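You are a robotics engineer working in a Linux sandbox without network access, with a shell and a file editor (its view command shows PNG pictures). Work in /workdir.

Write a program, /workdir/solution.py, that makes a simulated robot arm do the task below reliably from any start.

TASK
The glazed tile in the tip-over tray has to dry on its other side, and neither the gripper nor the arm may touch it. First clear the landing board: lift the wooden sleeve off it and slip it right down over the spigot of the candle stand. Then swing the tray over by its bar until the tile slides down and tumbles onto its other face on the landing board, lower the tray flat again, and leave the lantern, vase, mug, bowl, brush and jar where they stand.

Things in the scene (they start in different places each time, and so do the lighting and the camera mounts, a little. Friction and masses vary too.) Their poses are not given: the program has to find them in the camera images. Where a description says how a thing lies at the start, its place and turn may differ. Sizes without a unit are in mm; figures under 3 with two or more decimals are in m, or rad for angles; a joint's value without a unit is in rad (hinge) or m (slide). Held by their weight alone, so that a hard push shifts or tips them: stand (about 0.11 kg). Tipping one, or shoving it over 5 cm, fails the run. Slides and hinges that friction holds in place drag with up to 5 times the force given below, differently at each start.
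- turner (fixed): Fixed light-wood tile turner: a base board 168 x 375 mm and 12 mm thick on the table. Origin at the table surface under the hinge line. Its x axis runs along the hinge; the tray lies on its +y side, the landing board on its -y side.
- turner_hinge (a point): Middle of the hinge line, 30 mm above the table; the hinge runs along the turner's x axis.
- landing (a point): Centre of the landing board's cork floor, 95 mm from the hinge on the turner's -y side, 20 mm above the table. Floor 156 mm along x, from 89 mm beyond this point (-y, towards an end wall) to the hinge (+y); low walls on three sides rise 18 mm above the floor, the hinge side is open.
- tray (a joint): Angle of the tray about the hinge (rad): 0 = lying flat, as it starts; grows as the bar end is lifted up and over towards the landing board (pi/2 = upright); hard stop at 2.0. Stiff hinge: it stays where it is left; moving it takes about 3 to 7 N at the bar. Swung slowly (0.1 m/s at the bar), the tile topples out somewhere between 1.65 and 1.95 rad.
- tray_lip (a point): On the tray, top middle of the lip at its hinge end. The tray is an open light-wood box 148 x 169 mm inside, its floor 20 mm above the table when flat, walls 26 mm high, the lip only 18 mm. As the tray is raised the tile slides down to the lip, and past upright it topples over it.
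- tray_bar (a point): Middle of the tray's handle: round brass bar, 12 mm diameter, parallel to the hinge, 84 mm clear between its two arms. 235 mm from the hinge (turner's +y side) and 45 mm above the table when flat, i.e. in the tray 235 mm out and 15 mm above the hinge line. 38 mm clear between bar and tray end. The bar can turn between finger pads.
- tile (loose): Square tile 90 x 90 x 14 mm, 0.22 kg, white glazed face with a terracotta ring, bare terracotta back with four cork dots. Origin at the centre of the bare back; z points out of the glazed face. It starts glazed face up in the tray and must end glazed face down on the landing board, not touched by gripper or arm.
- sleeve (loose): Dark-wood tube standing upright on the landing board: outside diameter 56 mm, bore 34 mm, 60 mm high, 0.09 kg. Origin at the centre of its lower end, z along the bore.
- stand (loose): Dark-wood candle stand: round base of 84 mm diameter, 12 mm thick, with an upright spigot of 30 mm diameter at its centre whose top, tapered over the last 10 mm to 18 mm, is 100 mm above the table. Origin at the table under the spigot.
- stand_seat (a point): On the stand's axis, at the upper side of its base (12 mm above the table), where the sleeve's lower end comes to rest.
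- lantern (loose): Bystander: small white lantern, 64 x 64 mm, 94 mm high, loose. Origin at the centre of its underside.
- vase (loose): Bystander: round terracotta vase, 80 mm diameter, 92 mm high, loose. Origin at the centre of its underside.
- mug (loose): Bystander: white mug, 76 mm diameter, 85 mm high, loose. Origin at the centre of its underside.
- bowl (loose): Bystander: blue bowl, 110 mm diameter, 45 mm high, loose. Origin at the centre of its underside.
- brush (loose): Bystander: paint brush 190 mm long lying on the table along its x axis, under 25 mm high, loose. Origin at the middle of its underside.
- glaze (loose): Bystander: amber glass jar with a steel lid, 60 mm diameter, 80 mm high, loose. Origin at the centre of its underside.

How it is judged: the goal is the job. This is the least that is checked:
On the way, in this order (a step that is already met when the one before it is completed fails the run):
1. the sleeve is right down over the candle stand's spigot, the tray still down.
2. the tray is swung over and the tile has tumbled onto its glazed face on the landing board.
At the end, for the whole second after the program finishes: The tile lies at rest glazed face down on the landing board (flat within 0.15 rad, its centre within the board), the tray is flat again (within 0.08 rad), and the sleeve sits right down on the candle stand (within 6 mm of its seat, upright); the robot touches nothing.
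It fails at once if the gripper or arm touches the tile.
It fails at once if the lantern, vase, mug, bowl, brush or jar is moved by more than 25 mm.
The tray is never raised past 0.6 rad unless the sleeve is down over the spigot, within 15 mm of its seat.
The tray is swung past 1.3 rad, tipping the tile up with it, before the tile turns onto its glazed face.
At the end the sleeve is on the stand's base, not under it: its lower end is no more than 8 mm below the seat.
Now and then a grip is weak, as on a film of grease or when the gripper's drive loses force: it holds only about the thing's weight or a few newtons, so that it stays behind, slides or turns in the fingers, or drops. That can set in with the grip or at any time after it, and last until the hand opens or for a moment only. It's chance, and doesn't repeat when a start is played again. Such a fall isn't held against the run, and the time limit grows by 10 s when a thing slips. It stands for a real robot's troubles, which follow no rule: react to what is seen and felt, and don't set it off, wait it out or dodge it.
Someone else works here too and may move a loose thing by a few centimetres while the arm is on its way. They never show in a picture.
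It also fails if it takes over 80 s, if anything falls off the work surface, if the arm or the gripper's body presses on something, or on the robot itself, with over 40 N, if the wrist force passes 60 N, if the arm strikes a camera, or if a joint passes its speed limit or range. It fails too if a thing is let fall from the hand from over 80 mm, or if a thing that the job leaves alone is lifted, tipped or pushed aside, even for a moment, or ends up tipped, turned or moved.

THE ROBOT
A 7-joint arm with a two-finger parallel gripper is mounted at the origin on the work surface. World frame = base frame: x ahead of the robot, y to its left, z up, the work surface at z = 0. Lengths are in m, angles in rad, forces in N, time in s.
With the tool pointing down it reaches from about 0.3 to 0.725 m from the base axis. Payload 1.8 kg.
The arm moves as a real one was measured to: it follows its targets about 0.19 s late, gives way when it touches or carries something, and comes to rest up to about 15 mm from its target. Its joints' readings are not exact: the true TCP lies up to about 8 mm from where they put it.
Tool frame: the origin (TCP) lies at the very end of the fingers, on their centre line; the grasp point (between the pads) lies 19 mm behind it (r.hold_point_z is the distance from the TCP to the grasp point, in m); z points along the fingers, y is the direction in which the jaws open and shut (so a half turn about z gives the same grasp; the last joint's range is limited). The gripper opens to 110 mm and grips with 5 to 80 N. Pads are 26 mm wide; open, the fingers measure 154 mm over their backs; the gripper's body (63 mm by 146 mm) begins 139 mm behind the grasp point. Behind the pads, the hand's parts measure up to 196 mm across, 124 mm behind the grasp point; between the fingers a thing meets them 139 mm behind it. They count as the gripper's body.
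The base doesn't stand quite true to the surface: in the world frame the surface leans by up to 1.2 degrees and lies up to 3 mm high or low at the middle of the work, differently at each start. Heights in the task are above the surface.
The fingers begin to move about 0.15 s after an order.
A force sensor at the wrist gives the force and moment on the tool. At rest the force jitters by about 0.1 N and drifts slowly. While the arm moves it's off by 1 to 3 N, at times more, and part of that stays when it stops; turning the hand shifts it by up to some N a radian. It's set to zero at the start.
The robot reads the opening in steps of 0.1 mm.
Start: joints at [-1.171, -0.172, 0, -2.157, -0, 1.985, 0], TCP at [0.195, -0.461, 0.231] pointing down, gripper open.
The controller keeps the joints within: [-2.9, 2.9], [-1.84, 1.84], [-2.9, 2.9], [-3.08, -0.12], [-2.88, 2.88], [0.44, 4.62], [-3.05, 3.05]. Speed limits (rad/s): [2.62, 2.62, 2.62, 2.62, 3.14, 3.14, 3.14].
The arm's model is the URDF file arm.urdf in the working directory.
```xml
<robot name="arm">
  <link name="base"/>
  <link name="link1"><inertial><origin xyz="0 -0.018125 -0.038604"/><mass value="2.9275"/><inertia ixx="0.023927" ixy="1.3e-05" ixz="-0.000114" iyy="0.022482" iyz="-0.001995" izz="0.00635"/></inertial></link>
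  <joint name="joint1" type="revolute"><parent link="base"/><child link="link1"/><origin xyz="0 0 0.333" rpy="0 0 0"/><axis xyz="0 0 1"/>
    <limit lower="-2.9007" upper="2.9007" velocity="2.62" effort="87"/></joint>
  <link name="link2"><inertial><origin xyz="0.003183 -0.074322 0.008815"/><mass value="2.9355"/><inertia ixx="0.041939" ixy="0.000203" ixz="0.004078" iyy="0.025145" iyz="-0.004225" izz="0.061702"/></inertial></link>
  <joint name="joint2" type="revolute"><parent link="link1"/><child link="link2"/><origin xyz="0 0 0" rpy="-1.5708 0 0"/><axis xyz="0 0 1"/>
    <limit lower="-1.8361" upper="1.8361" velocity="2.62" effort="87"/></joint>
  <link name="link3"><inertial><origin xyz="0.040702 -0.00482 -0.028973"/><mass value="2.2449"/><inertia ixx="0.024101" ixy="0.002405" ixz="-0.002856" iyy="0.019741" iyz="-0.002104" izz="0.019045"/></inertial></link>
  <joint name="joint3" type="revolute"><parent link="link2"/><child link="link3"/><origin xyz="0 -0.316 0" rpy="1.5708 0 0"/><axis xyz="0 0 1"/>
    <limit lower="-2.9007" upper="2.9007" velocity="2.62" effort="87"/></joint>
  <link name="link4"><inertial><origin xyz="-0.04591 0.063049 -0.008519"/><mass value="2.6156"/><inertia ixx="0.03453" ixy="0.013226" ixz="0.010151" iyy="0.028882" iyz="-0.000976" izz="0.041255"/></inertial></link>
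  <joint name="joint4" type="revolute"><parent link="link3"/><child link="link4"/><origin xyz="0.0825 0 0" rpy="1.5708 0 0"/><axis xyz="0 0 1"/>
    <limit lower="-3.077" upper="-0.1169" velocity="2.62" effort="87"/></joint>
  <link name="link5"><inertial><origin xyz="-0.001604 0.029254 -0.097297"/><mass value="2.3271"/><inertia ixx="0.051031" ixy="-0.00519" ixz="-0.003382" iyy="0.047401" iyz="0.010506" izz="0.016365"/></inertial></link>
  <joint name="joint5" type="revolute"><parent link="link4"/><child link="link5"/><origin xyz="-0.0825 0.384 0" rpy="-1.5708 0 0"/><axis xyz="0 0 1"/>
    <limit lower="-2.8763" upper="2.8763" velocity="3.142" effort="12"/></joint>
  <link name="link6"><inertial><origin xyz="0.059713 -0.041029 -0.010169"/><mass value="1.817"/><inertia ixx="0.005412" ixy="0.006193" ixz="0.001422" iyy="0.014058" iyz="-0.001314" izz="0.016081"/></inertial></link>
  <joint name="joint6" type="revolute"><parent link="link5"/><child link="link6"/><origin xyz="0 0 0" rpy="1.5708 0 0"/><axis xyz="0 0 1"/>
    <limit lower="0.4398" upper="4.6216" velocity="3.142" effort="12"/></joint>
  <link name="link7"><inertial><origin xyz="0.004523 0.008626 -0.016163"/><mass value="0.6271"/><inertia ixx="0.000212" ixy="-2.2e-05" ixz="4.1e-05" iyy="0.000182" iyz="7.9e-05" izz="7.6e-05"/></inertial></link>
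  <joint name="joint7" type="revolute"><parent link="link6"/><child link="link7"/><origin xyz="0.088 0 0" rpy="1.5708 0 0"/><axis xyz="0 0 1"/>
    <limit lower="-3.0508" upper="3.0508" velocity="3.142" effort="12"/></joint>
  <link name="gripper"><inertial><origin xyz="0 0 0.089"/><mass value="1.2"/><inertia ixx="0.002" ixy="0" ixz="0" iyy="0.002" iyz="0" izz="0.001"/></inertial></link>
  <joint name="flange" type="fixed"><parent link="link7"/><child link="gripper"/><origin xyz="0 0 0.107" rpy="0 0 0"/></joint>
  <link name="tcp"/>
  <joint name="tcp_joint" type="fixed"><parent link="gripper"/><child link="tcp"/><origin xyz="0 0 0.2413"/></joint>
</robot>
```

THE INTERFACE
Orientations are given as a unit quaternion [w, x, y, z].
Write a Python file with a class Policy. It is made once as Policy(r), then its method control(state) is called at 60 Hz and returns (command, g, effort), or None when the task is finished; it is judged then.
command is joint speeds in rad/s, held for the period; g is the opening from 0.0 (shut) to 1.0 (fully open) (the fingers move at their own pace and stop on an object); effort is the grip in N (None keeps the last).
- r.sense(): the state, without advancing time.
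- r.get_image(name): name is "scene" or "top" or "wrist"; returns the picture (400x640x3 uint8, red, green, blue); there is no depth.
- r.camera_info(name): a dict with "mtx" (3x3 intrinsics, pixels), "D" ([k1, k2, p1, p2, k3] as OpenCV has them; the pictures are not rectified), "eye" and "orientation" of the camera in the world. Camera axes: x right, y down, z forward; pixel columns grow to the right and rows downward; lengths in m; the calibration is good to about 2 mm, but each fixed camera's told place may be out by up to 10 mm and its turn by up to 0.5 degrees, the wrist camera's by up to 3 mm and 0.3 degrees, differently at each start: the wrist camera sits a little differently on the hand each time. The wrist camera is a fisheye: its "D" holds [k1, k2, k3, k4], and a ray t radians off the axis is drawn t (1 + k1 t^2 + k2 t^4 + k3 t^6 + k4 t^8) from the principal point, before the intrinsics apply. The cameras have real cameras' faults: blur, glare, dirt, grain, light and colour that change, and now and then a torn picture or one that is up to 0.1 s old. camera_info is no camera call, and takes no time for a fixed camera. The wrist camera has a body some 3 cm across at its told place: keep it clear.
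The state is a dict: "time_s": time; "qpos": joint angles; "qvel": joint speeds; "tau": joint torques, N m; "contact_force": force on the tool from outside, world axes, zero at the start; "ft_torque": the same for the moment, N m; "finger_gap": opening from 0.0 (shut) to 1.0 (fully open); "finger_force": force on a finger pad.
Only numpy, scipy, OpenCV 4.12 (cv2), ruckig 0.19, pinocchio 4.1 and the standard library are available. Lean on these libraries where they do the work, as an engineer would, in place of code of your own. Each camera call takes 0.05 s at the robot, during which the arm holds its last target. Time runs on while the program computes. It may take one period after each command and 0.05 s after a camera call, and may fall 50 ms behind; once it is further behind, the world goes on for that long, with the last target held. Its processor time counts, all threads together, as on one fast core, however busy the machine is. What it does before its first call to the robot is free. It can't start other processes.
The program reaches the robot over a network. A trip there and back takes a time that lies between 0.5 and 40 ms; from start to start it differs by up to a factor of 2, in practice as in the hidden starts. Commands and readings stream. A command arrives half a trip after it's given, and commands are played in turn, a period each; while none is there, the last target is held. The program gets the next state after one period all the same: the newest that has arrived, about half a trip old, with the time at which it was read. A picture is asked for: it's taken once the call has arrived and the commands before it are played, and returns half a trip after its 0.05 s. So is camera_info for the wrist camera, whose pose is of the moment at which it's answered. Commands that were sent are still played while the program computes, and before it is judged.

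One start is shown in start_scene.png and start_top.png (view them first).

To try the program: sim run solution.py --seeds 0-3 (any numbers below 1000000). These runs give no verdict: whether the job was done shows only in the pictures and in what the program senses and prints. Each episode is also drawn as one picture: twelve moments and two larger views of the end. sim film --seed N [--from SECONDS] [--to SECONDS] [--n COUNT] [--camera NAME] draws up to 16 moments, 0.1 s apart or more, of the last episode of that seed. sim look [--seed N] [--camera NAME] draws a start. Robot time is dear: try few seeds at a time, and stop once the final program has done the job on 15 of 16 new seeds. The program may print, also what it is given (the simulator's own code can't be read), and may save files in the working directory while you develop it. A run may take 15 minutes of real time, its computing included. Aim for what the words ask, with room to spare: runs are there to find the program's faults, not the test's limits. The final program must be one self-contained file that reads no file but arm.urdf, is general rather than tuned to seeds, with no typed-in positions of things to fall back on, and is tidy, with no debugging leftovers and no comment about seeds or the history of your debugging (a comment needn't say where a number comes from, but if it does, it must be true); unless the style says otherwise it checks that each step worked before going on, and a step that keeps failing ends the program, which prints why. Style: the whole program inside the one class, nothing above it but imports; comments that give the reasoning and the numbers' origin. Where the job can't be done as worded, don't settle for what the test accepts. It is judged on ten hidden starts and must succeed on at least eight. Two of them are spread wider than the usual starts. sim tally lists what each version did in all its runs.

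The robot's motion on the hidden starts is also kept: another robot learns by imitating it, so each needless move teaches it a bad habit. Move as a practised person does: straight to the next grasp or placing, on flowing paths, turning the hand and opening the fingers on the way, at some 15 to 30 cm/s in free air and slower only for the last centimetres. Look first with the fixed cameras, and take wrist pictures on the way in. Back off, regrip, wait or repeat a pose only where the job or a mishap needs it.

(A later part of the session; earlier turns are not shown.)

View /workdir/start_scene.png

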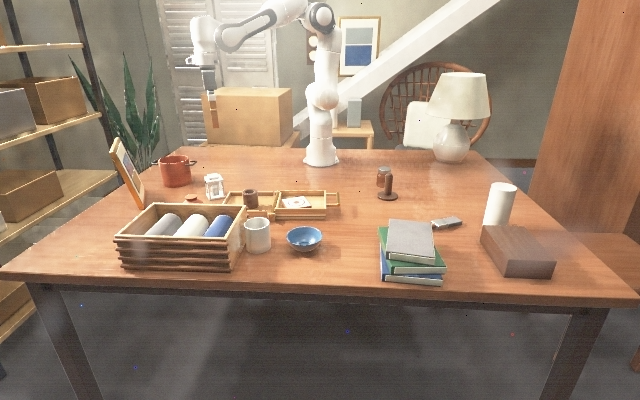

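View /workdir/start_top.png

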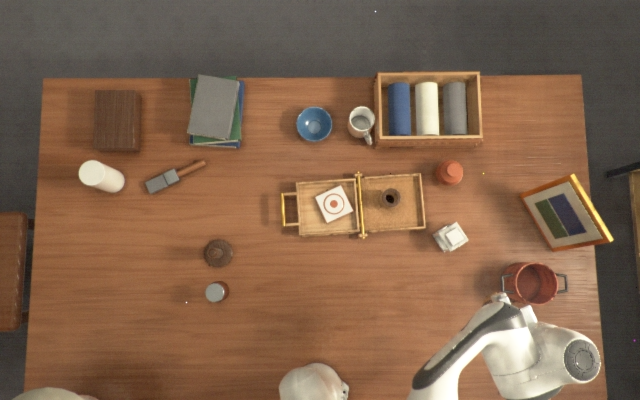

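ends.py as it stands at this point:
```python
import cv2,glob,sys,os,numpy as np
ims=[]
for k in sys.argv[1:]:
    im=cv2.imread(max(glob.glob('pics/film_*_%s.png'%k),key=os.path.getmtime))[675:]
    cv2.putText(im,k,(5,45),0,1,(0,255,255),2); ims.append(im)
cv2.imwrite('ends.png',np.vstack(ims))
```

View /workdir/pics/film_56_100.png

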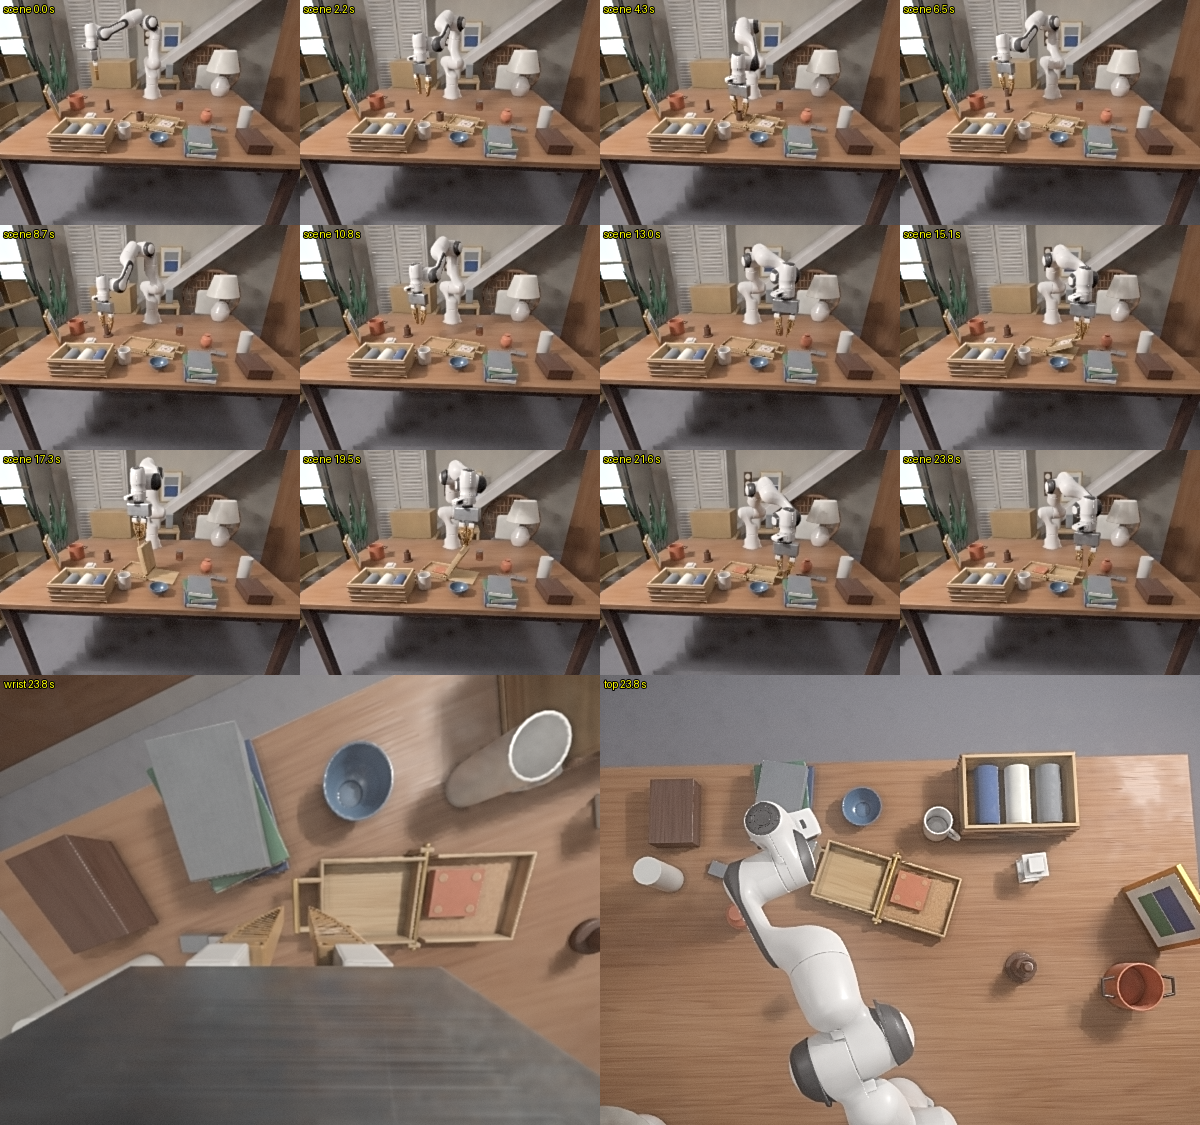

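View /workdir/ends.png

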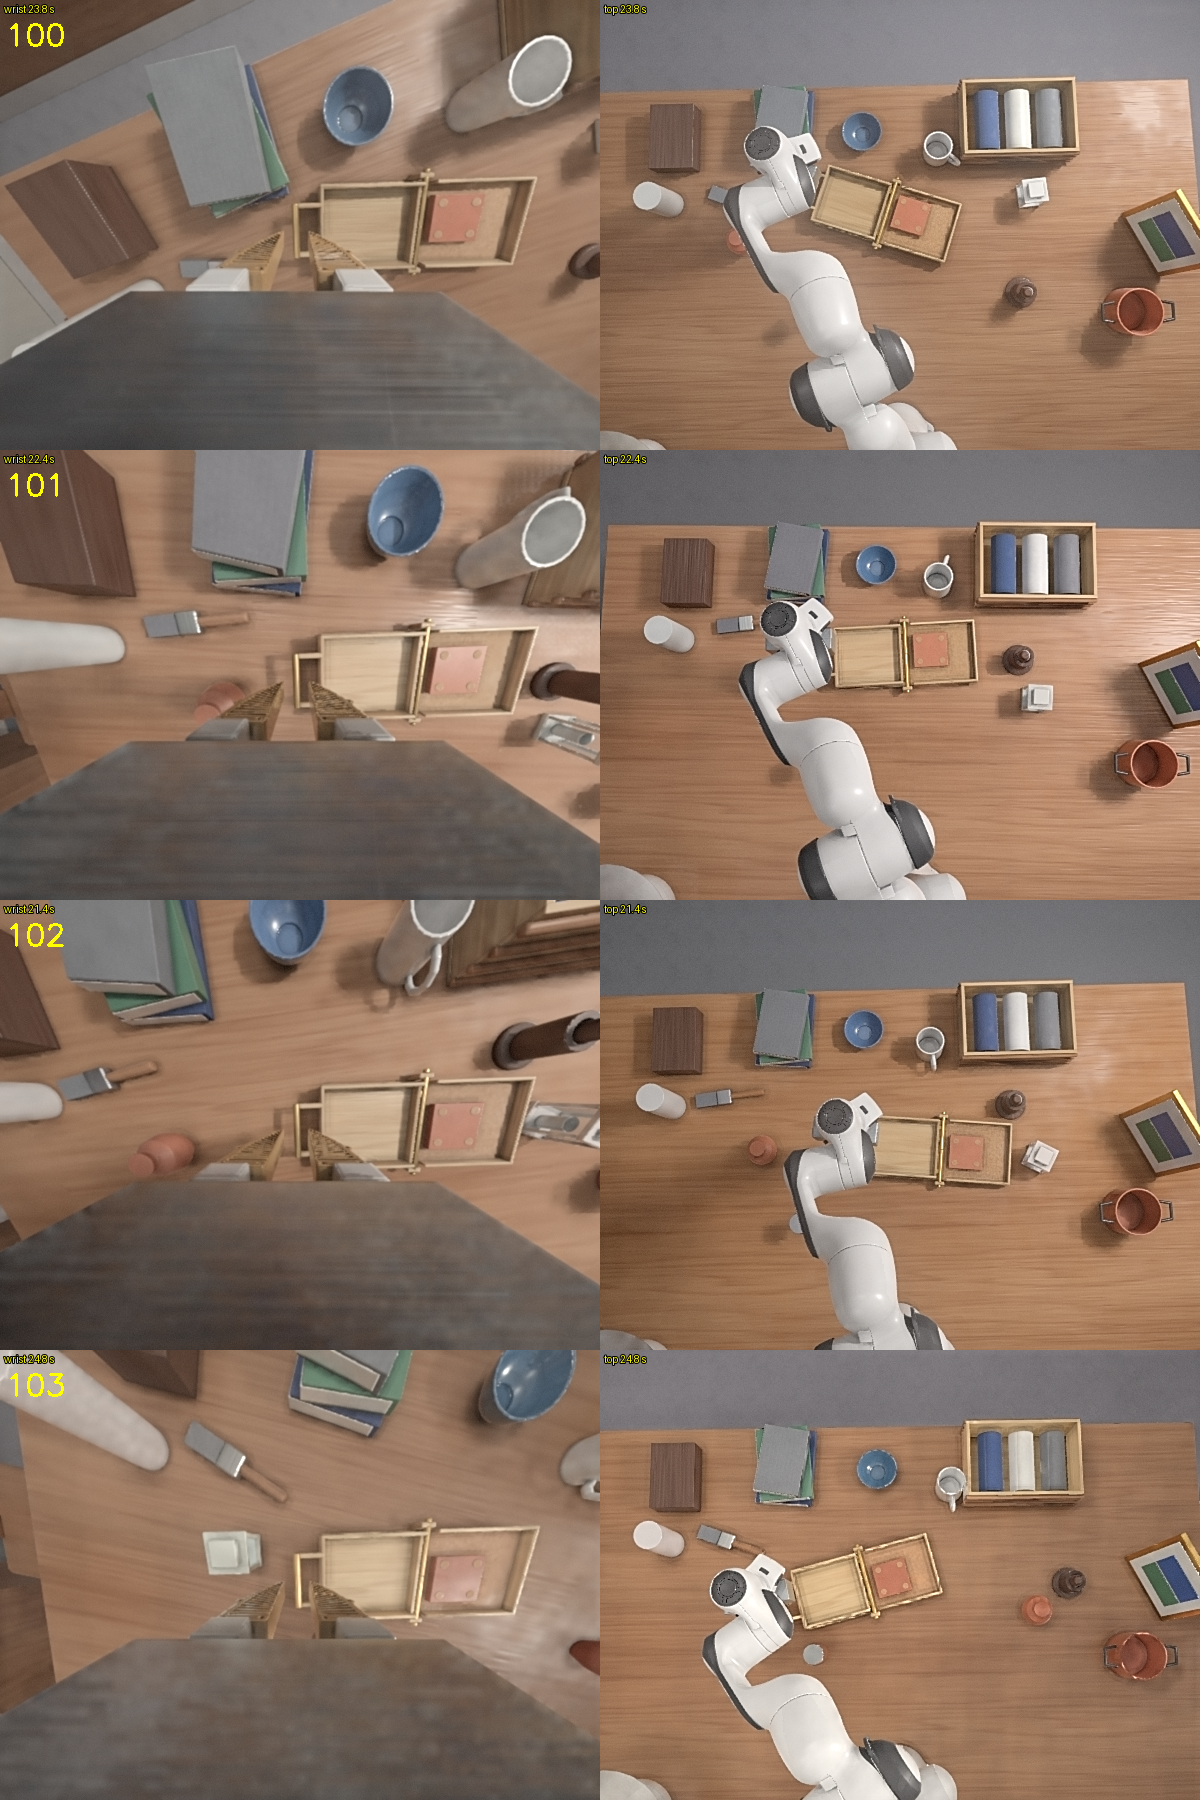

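```bash
cd /workdir && sim run solution.py --seeds 104-109 | grep -v drawn; python ends.py 104 105 106 107 108 109; python -c "
import cv2,numpy as np
a=cv2.imread('ends.png');cv2.imwrite('ends.png',np.hstack([a[:1350],a[1350:]]))"
```

View /workdir/ends.png

```text
seed 104: ran (22.85 s, 0.31 s of it while the program computed)
  peaks (forces smoothed over 0.04 s; joint_speed as a share of its limit): {'wrist_N': 18.95, 'joint_speed': 0.33}
  printed:
    Done at 21.5 s: sleeve seated, tile turned over, tray flat
seed 105: ran (24.82 s, 0.26 s of it while the program computed)
  peaks (forces smoothed over 0.04 s; joint_speed as a share of its limit): {'wrist_N': 13.98, 'joint_speed': 0.22}; upsets: ['stand was moved 29 mm at 6.7 s']
  printed:
    Done at 23.5 s: sleeve seated, tile turned over, tray flat
seed 106: ran (22.09 s, 0.24 s of it while the program computed)
  peaks (forces smoothed over 0.04 s; joint_speed as a share of its limit): {'wrist_N': 16.81, 'joint_speed': 0.21}
  printed:
    Done at 20.7 s: sleeve seated, tile turned over, tray flat
seed 107: ran (22.63 s, 0.23 s of it while the program computed)
  peaks (forces smoothed over 0.04 s; joint_speed as a share of its limit): {'wrist_N': 18.14, 'joint_speed': 0.4}
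  printed:
    Done at 21.3 s: sleeve seated, tile turned over, tray flat
seed 108: ran (24.62 s, 0.19 s of it while the program computed)
  peaks (forces smoothed over 0.04 s; joint_speed as a share of its limit): {'wrist_N': 14.83, 'joint_speed': 0.21}; upsets: ['stand was moved 27 mm at 1.7 s']
  printed:
    Done at 23.3 s: sleeve seated, tile turned over, tray flat
seed 109: ran (22.81 s, 0.3 s of it while the program computed)
  peaks (forces smoothed over 0.04 s; joint_speed as a share of its limit): {'wrist_N': 18.43, 'joint_speed': 0.42}
  printed:
    Done at 21.5 s: sleeve seated, tile turned over, tray flat
6 run
```

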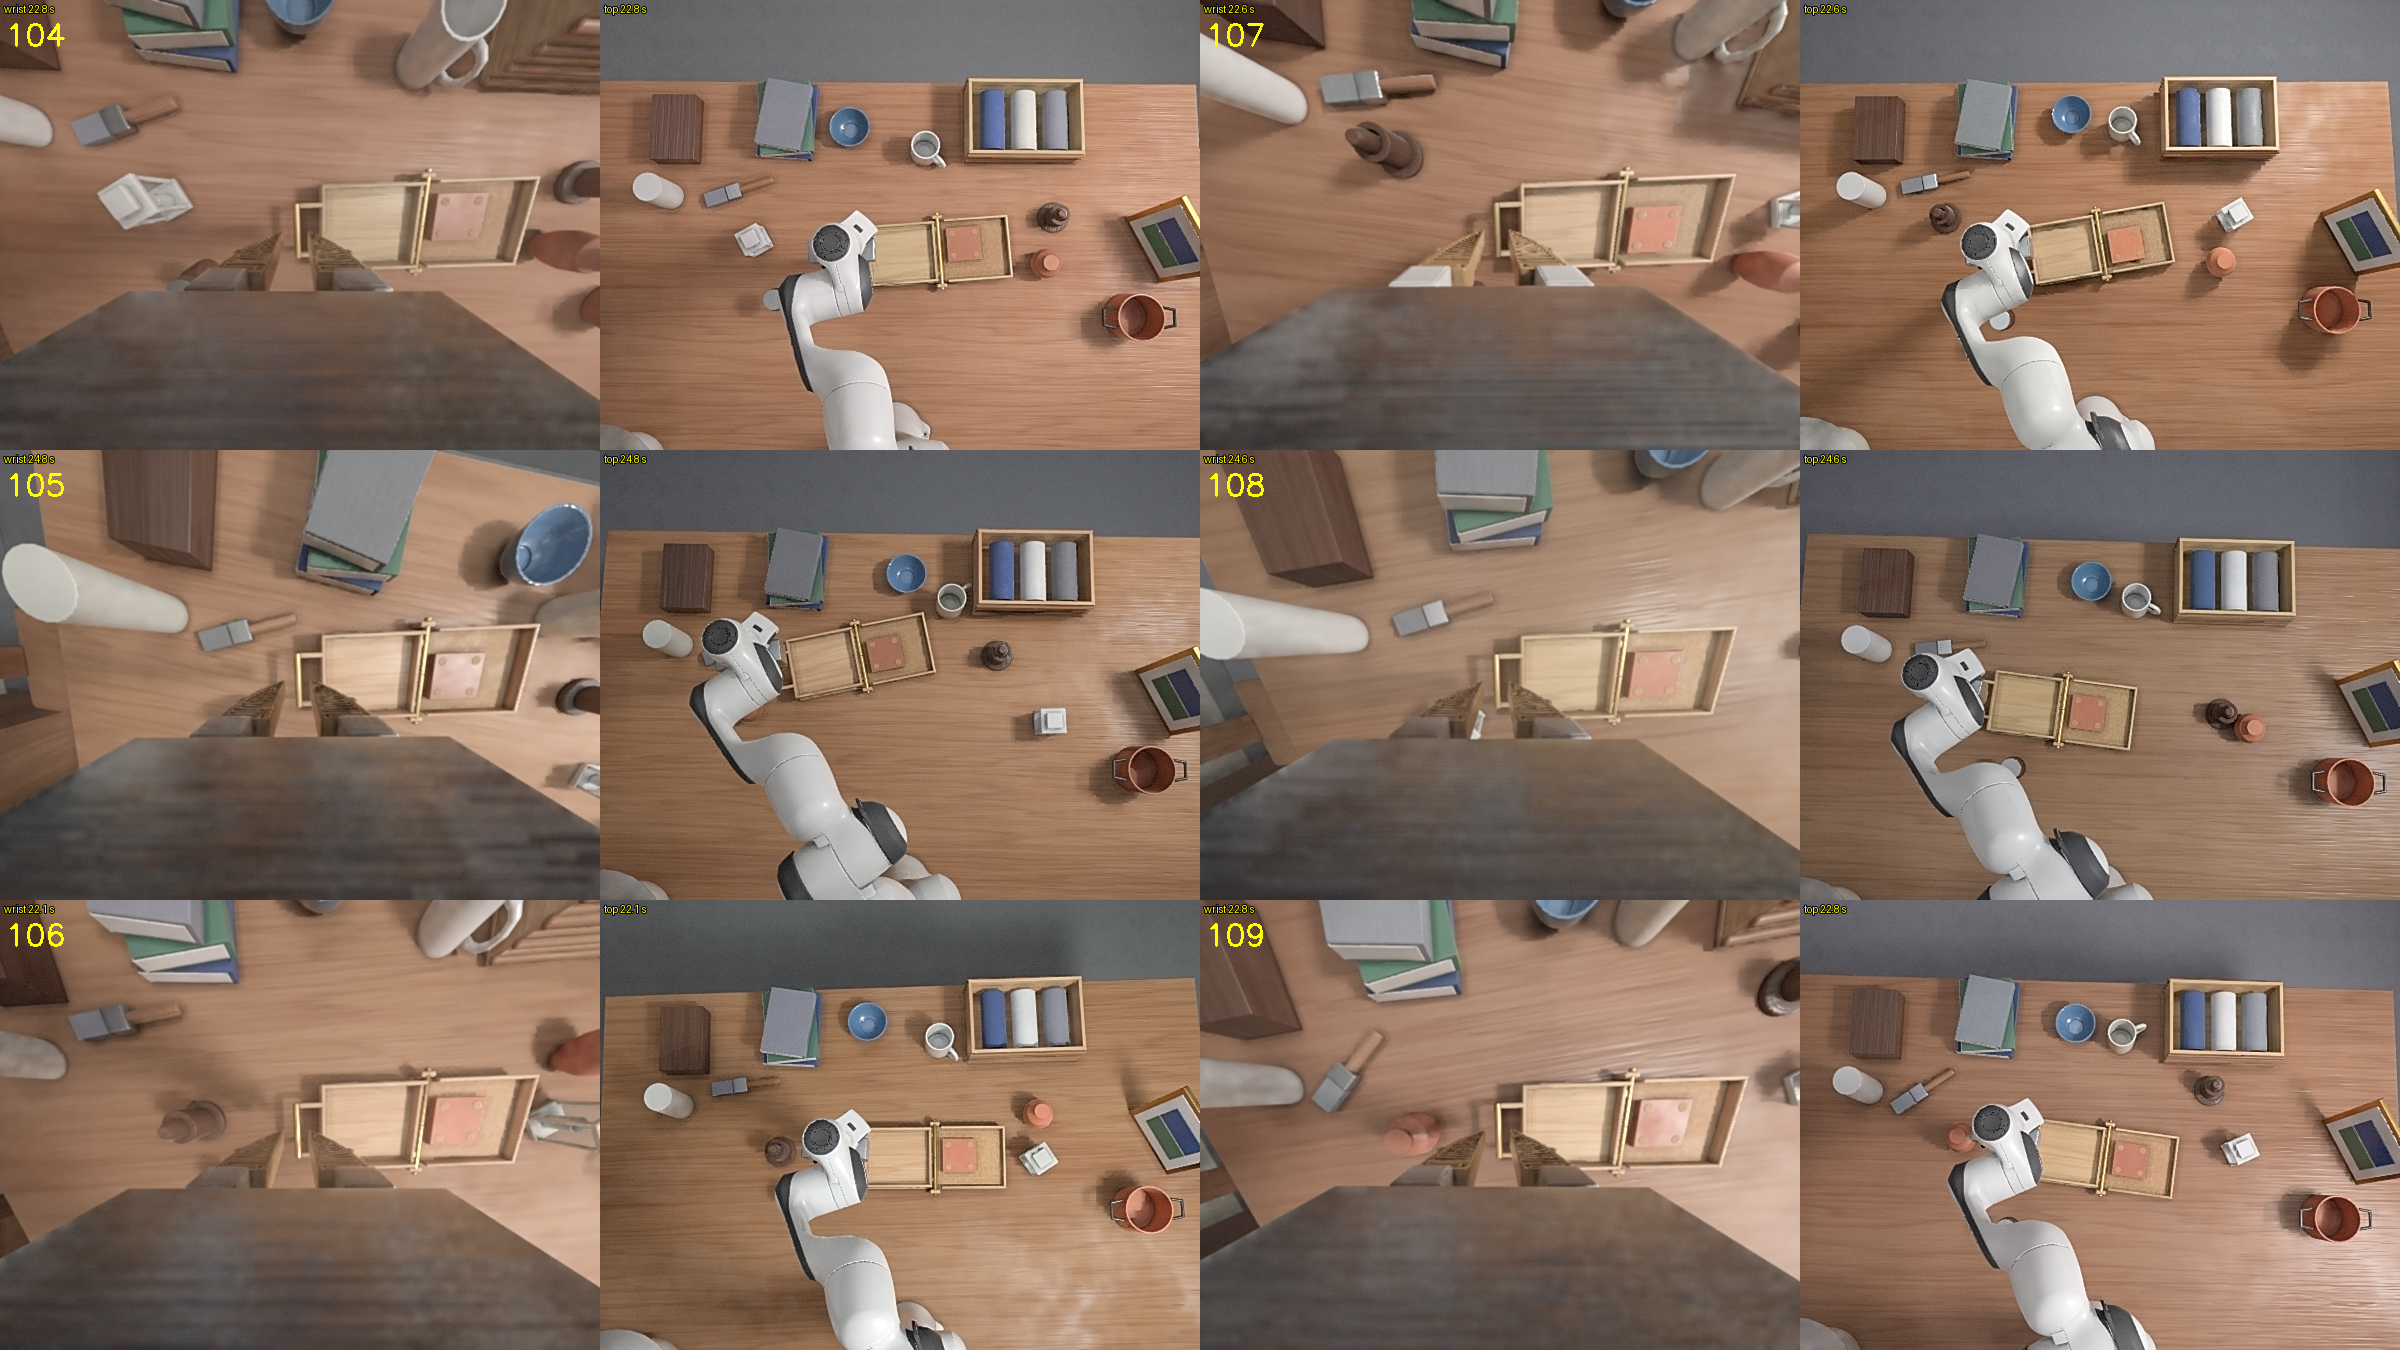

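```bash
cd /workdir && sim run solution.py --seeds 110-115 | grep -v drawn; python ends.py 110 111 112 113 114 115; python -c "
import cv2,numpy as np
a=cv2.imread('ends.png');cv2.imwrite('ends.png',np.hstack([a[:1350],a[1350:]]))"; sim tally
```

View /workdir/ends.png

```text
seed 110: ran (22.84 s, 0.24 s of it while the program computed)
  peaks (forces smoothed over 0.04 s; joint_speed as a share of its limit): {'wrist_N': 14.92, 'joint_speed': 0.27}
  printed:
    Done at 21.5 s: sleeve seated, tile turned over, tray flat
seed 111: ran (22.79 s, 0.23 s of it while the program computed)
  peaks (forces smoothed over 0.04 s; joint_speed as a share of its limit): {'wrist_N': 14.86, 'joint_speed': 0.24}
  printed:
    Done at 21.4 s: sleeve seated, tile turned over, tray flat
seed 112: ran (22.67 s, 0.22 s of it while the program computed)
  peaks (forces smoothed over 0.04 s; joint_speed as a share of its limit): {'wrist_N': 14.55, 'joint_speed': 0.19}
  printed:
    Done at 21.3 s: sleeve seated, tile turned over, tray flat
seed 113: ran (23.78 s, 0.15 s of it while the program computed)
  peaks (forces smoothed over 0.04 s; joint_speed as a share of its limit): {'wrist_N': 14.73, 'joint_speed': 0.24}
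  printed:
    Done at 22.4 s: sleeve seated, tile turned over, tray flat
seed 114: ran (23.25 s, 0.11 s of it while the program computed)
  peaks (forces smoothed over 0.04 s; joint_speed as a share of its limit): {'wrist_N': 17.82, 'joint_speed': 0.3}
  printed:
    Done at 21.9 s: sleeve seated, tile turned over, tray flat
seed 115: ran (22.64 s, 0.29 s of it while the program computed)
  peaks (forces smoothed over 0.04 s; joint_speed as a share of its limit): {'wrist_N': 16.02, 'joint_speed': 0.16}
  printed:
    Done at 21.3 s: sleeve seated, tile turned over, tray flat
6 run
versions 1-2: 18 runs
version 3, explore.py: 3 runs, on seeds 2-4; peak wrist force 27 N, highest fall 0 mm, largest shift of a thing to be left alone 0 mm
version 4, dev.py: 2 runs, on seeds 0-1; peak wrist force 25 N, highest fall 23 mm, largest shift of a thing to be left alone 0 mm
version 5, dev.py: 4 runs, on seeds 2-5; peak wrist force 61 N, highest fall 30 mm, largest shift of a thing to be left alone 52 mm
version 6, dev.py: 4 runs, on seeds 2-5; peak wrist force 20 N, highest fall 29 mm, largest shift of a thing to be left alone 0 mm
version 7, dev.py: 4 runs, on seeds 6-9; peak wrist force 56 N, highest fall 103 mm, largest shift of a thing to be left alone 1 mm
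version 8, dev.py: 4 runs, on seeds 6-9; peak wrist force 17 N, highest fall 108 mm, largest shift of a thing to be left alone 8 mm
version 9, dev.py: 4 runs, on seeds 6-9; peak wrist force 19 N, highest fall 100 mm, largest shift of a thing to be left alone 21 mm
version 10, dev.py: 4 runs, on seeds 10-13; peak wrist force 17 N, highest fall 102 mm, largest shift of a thing to be left alone 0 mm
version 11, dev.py: 1 runs, on seeds 11; peak wrist force 15 N, highest fall 32 mm, largest shift of a thing to be left alone 0 mm
version 12, dev.py: 2 runs, on seeds 14-15; peak wrist force 17 N, highest fall 1 mm, largest shift of a thing to be left alone 0 mm
version 13, dev.py: 2 runs, on seeds 14-15; peak wrist force 17 N, highest fall 28 mm, largest shift of a thing to be left alone 0 mm
version 14, solution.py as it stands: 16 runs, on seeds 100-115; peak wrist force 19 N, highest fall 30 mm, largest shift of a thing to be left alone 1 mm
```

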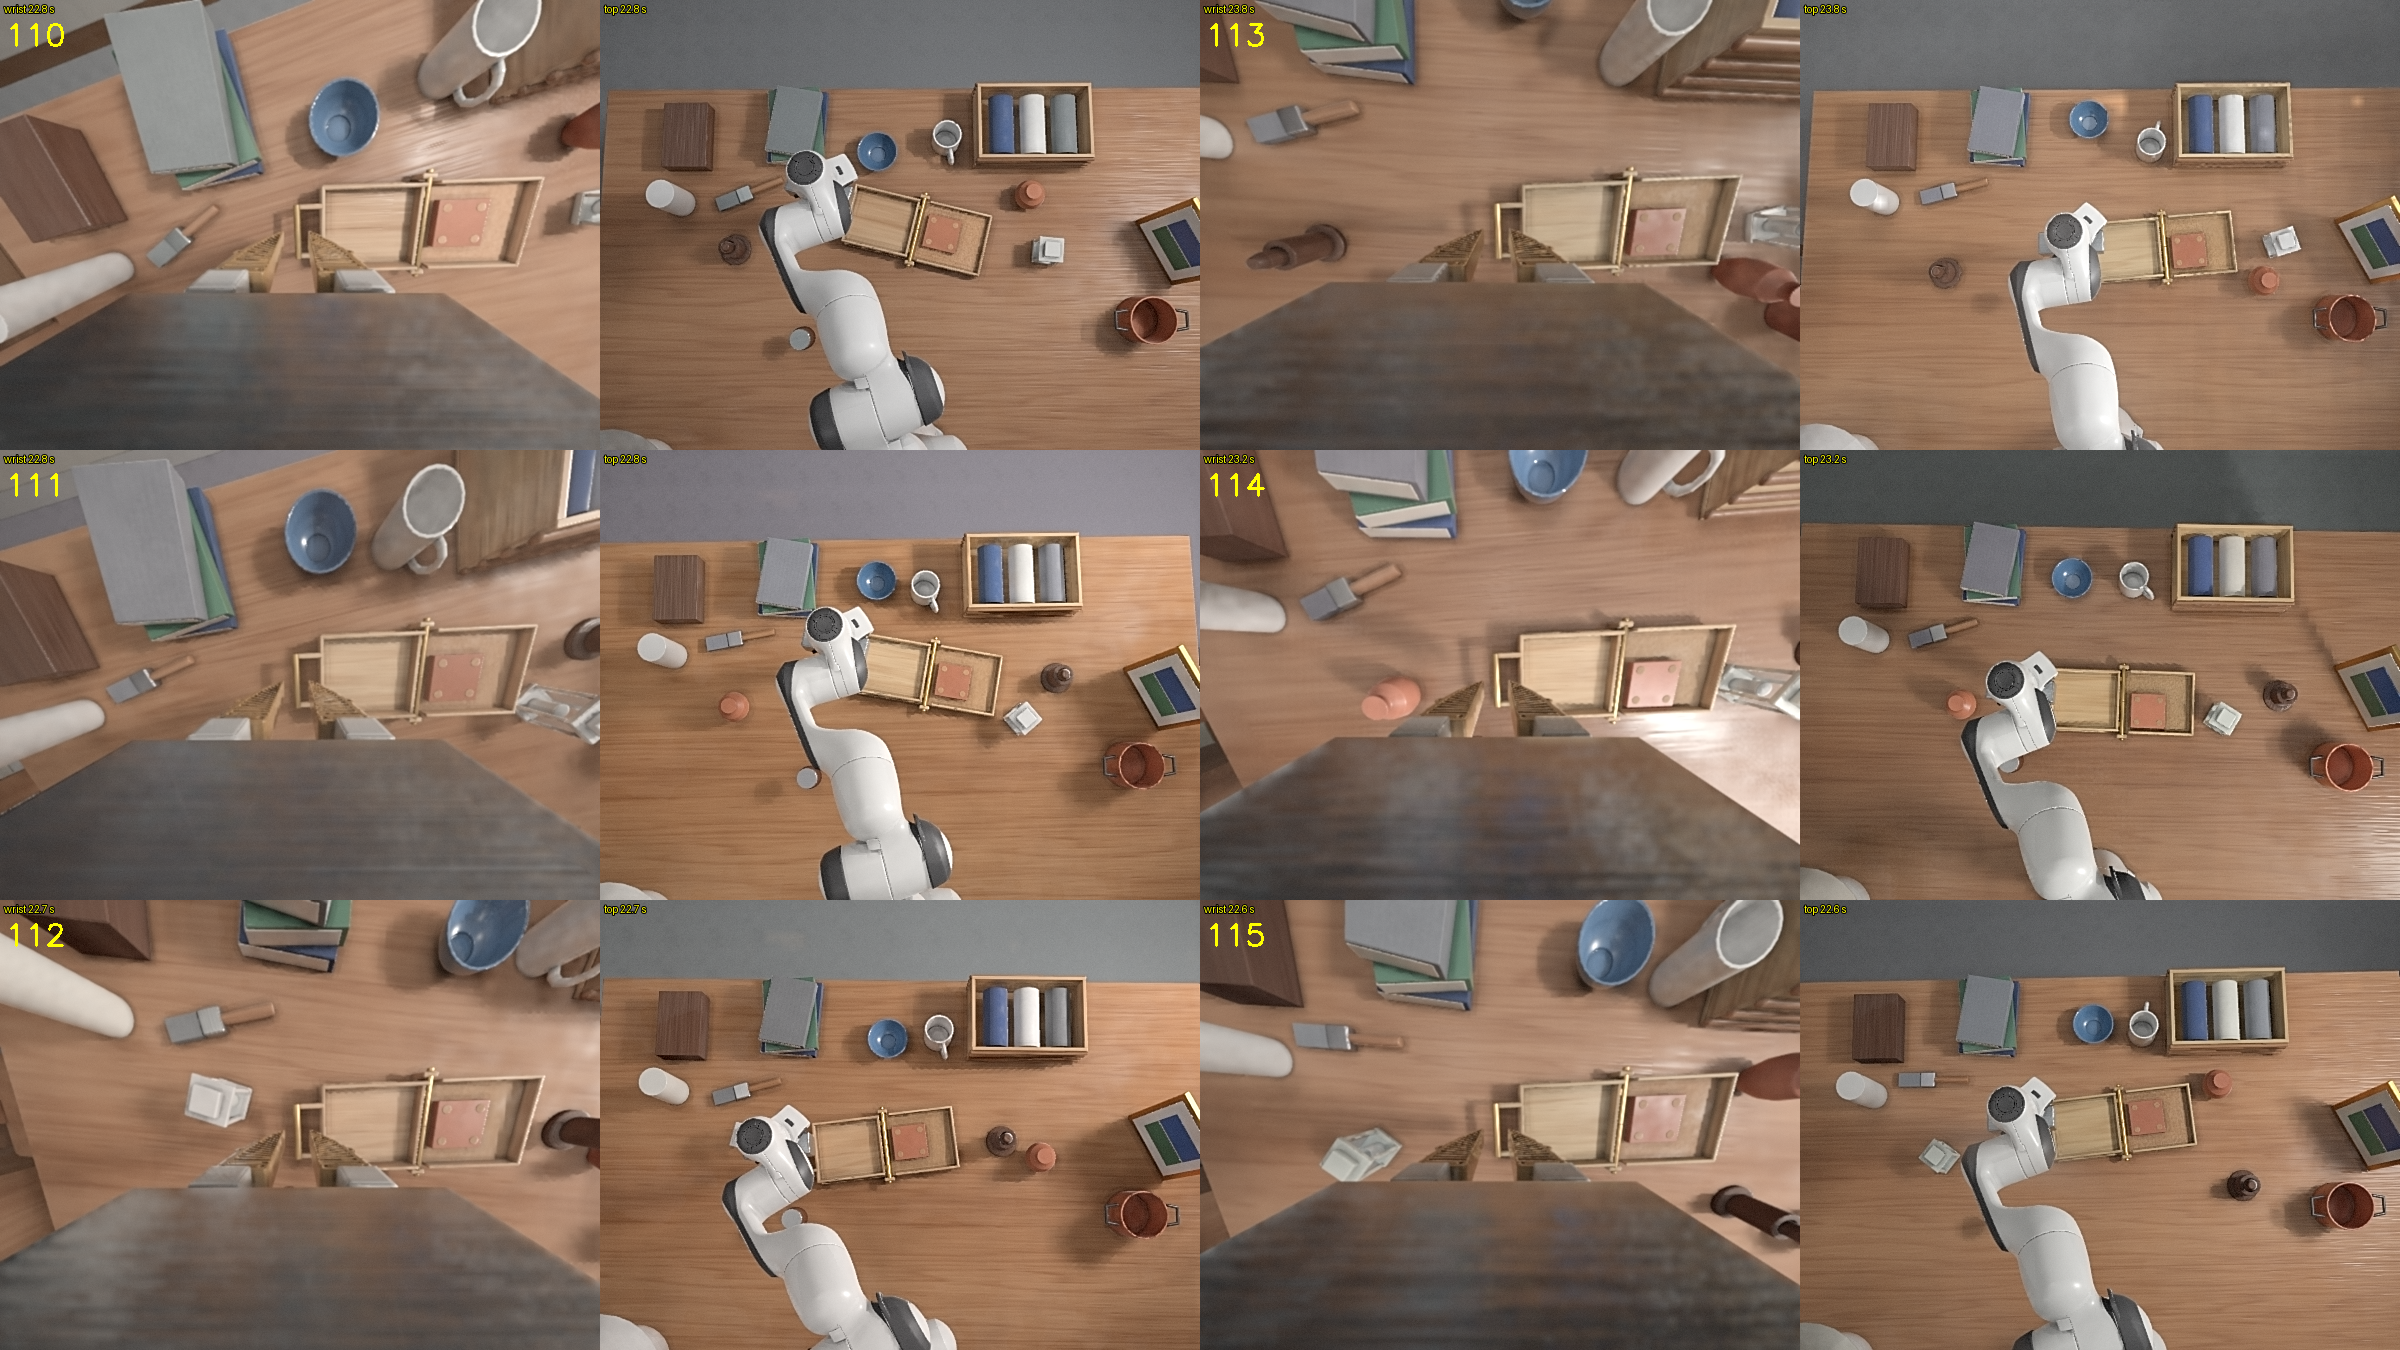

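```bash
cd /workdir && sim film --seed 108 --from 7.2 --to 11.6 --n 12 --camera wrist; sim tally --help 2>&1 | head -8; ls -t pics | head -1
```

```text
picture: /workdir/pics/part_1_108.png
usage: sim tally [-h] [program]

positional arguments:
  program

options:
  -h, --help  show this help message and exit
part_1_108.png
```

View /workdir/pics/part_1_108.png

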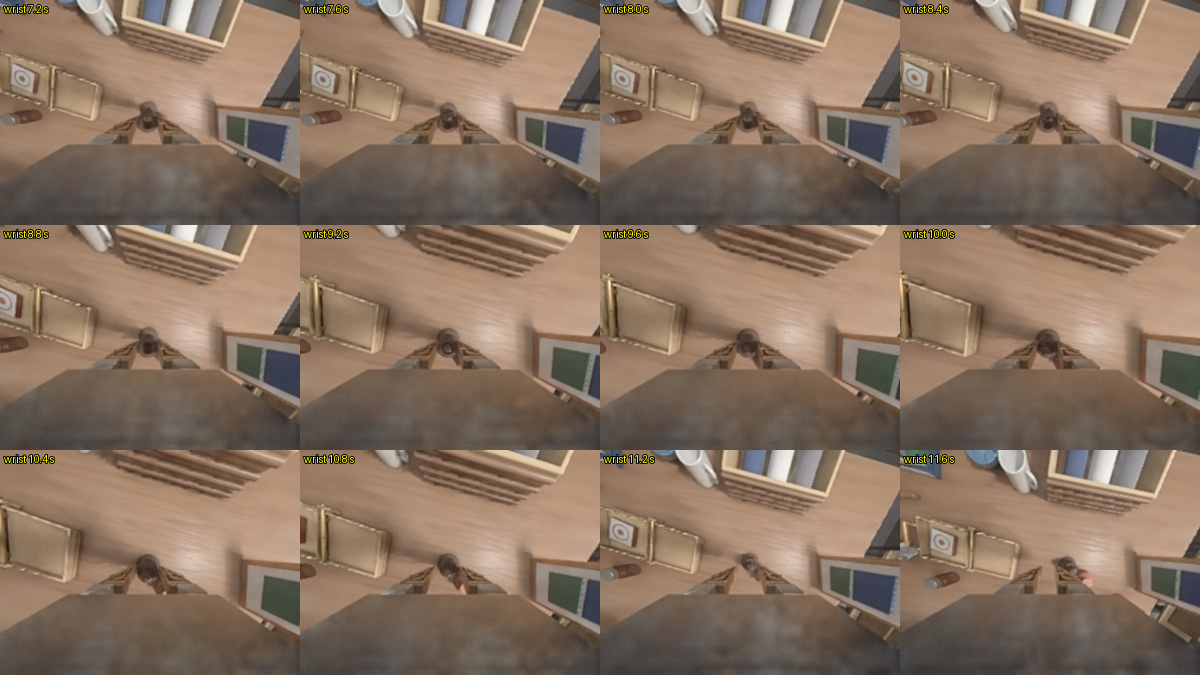

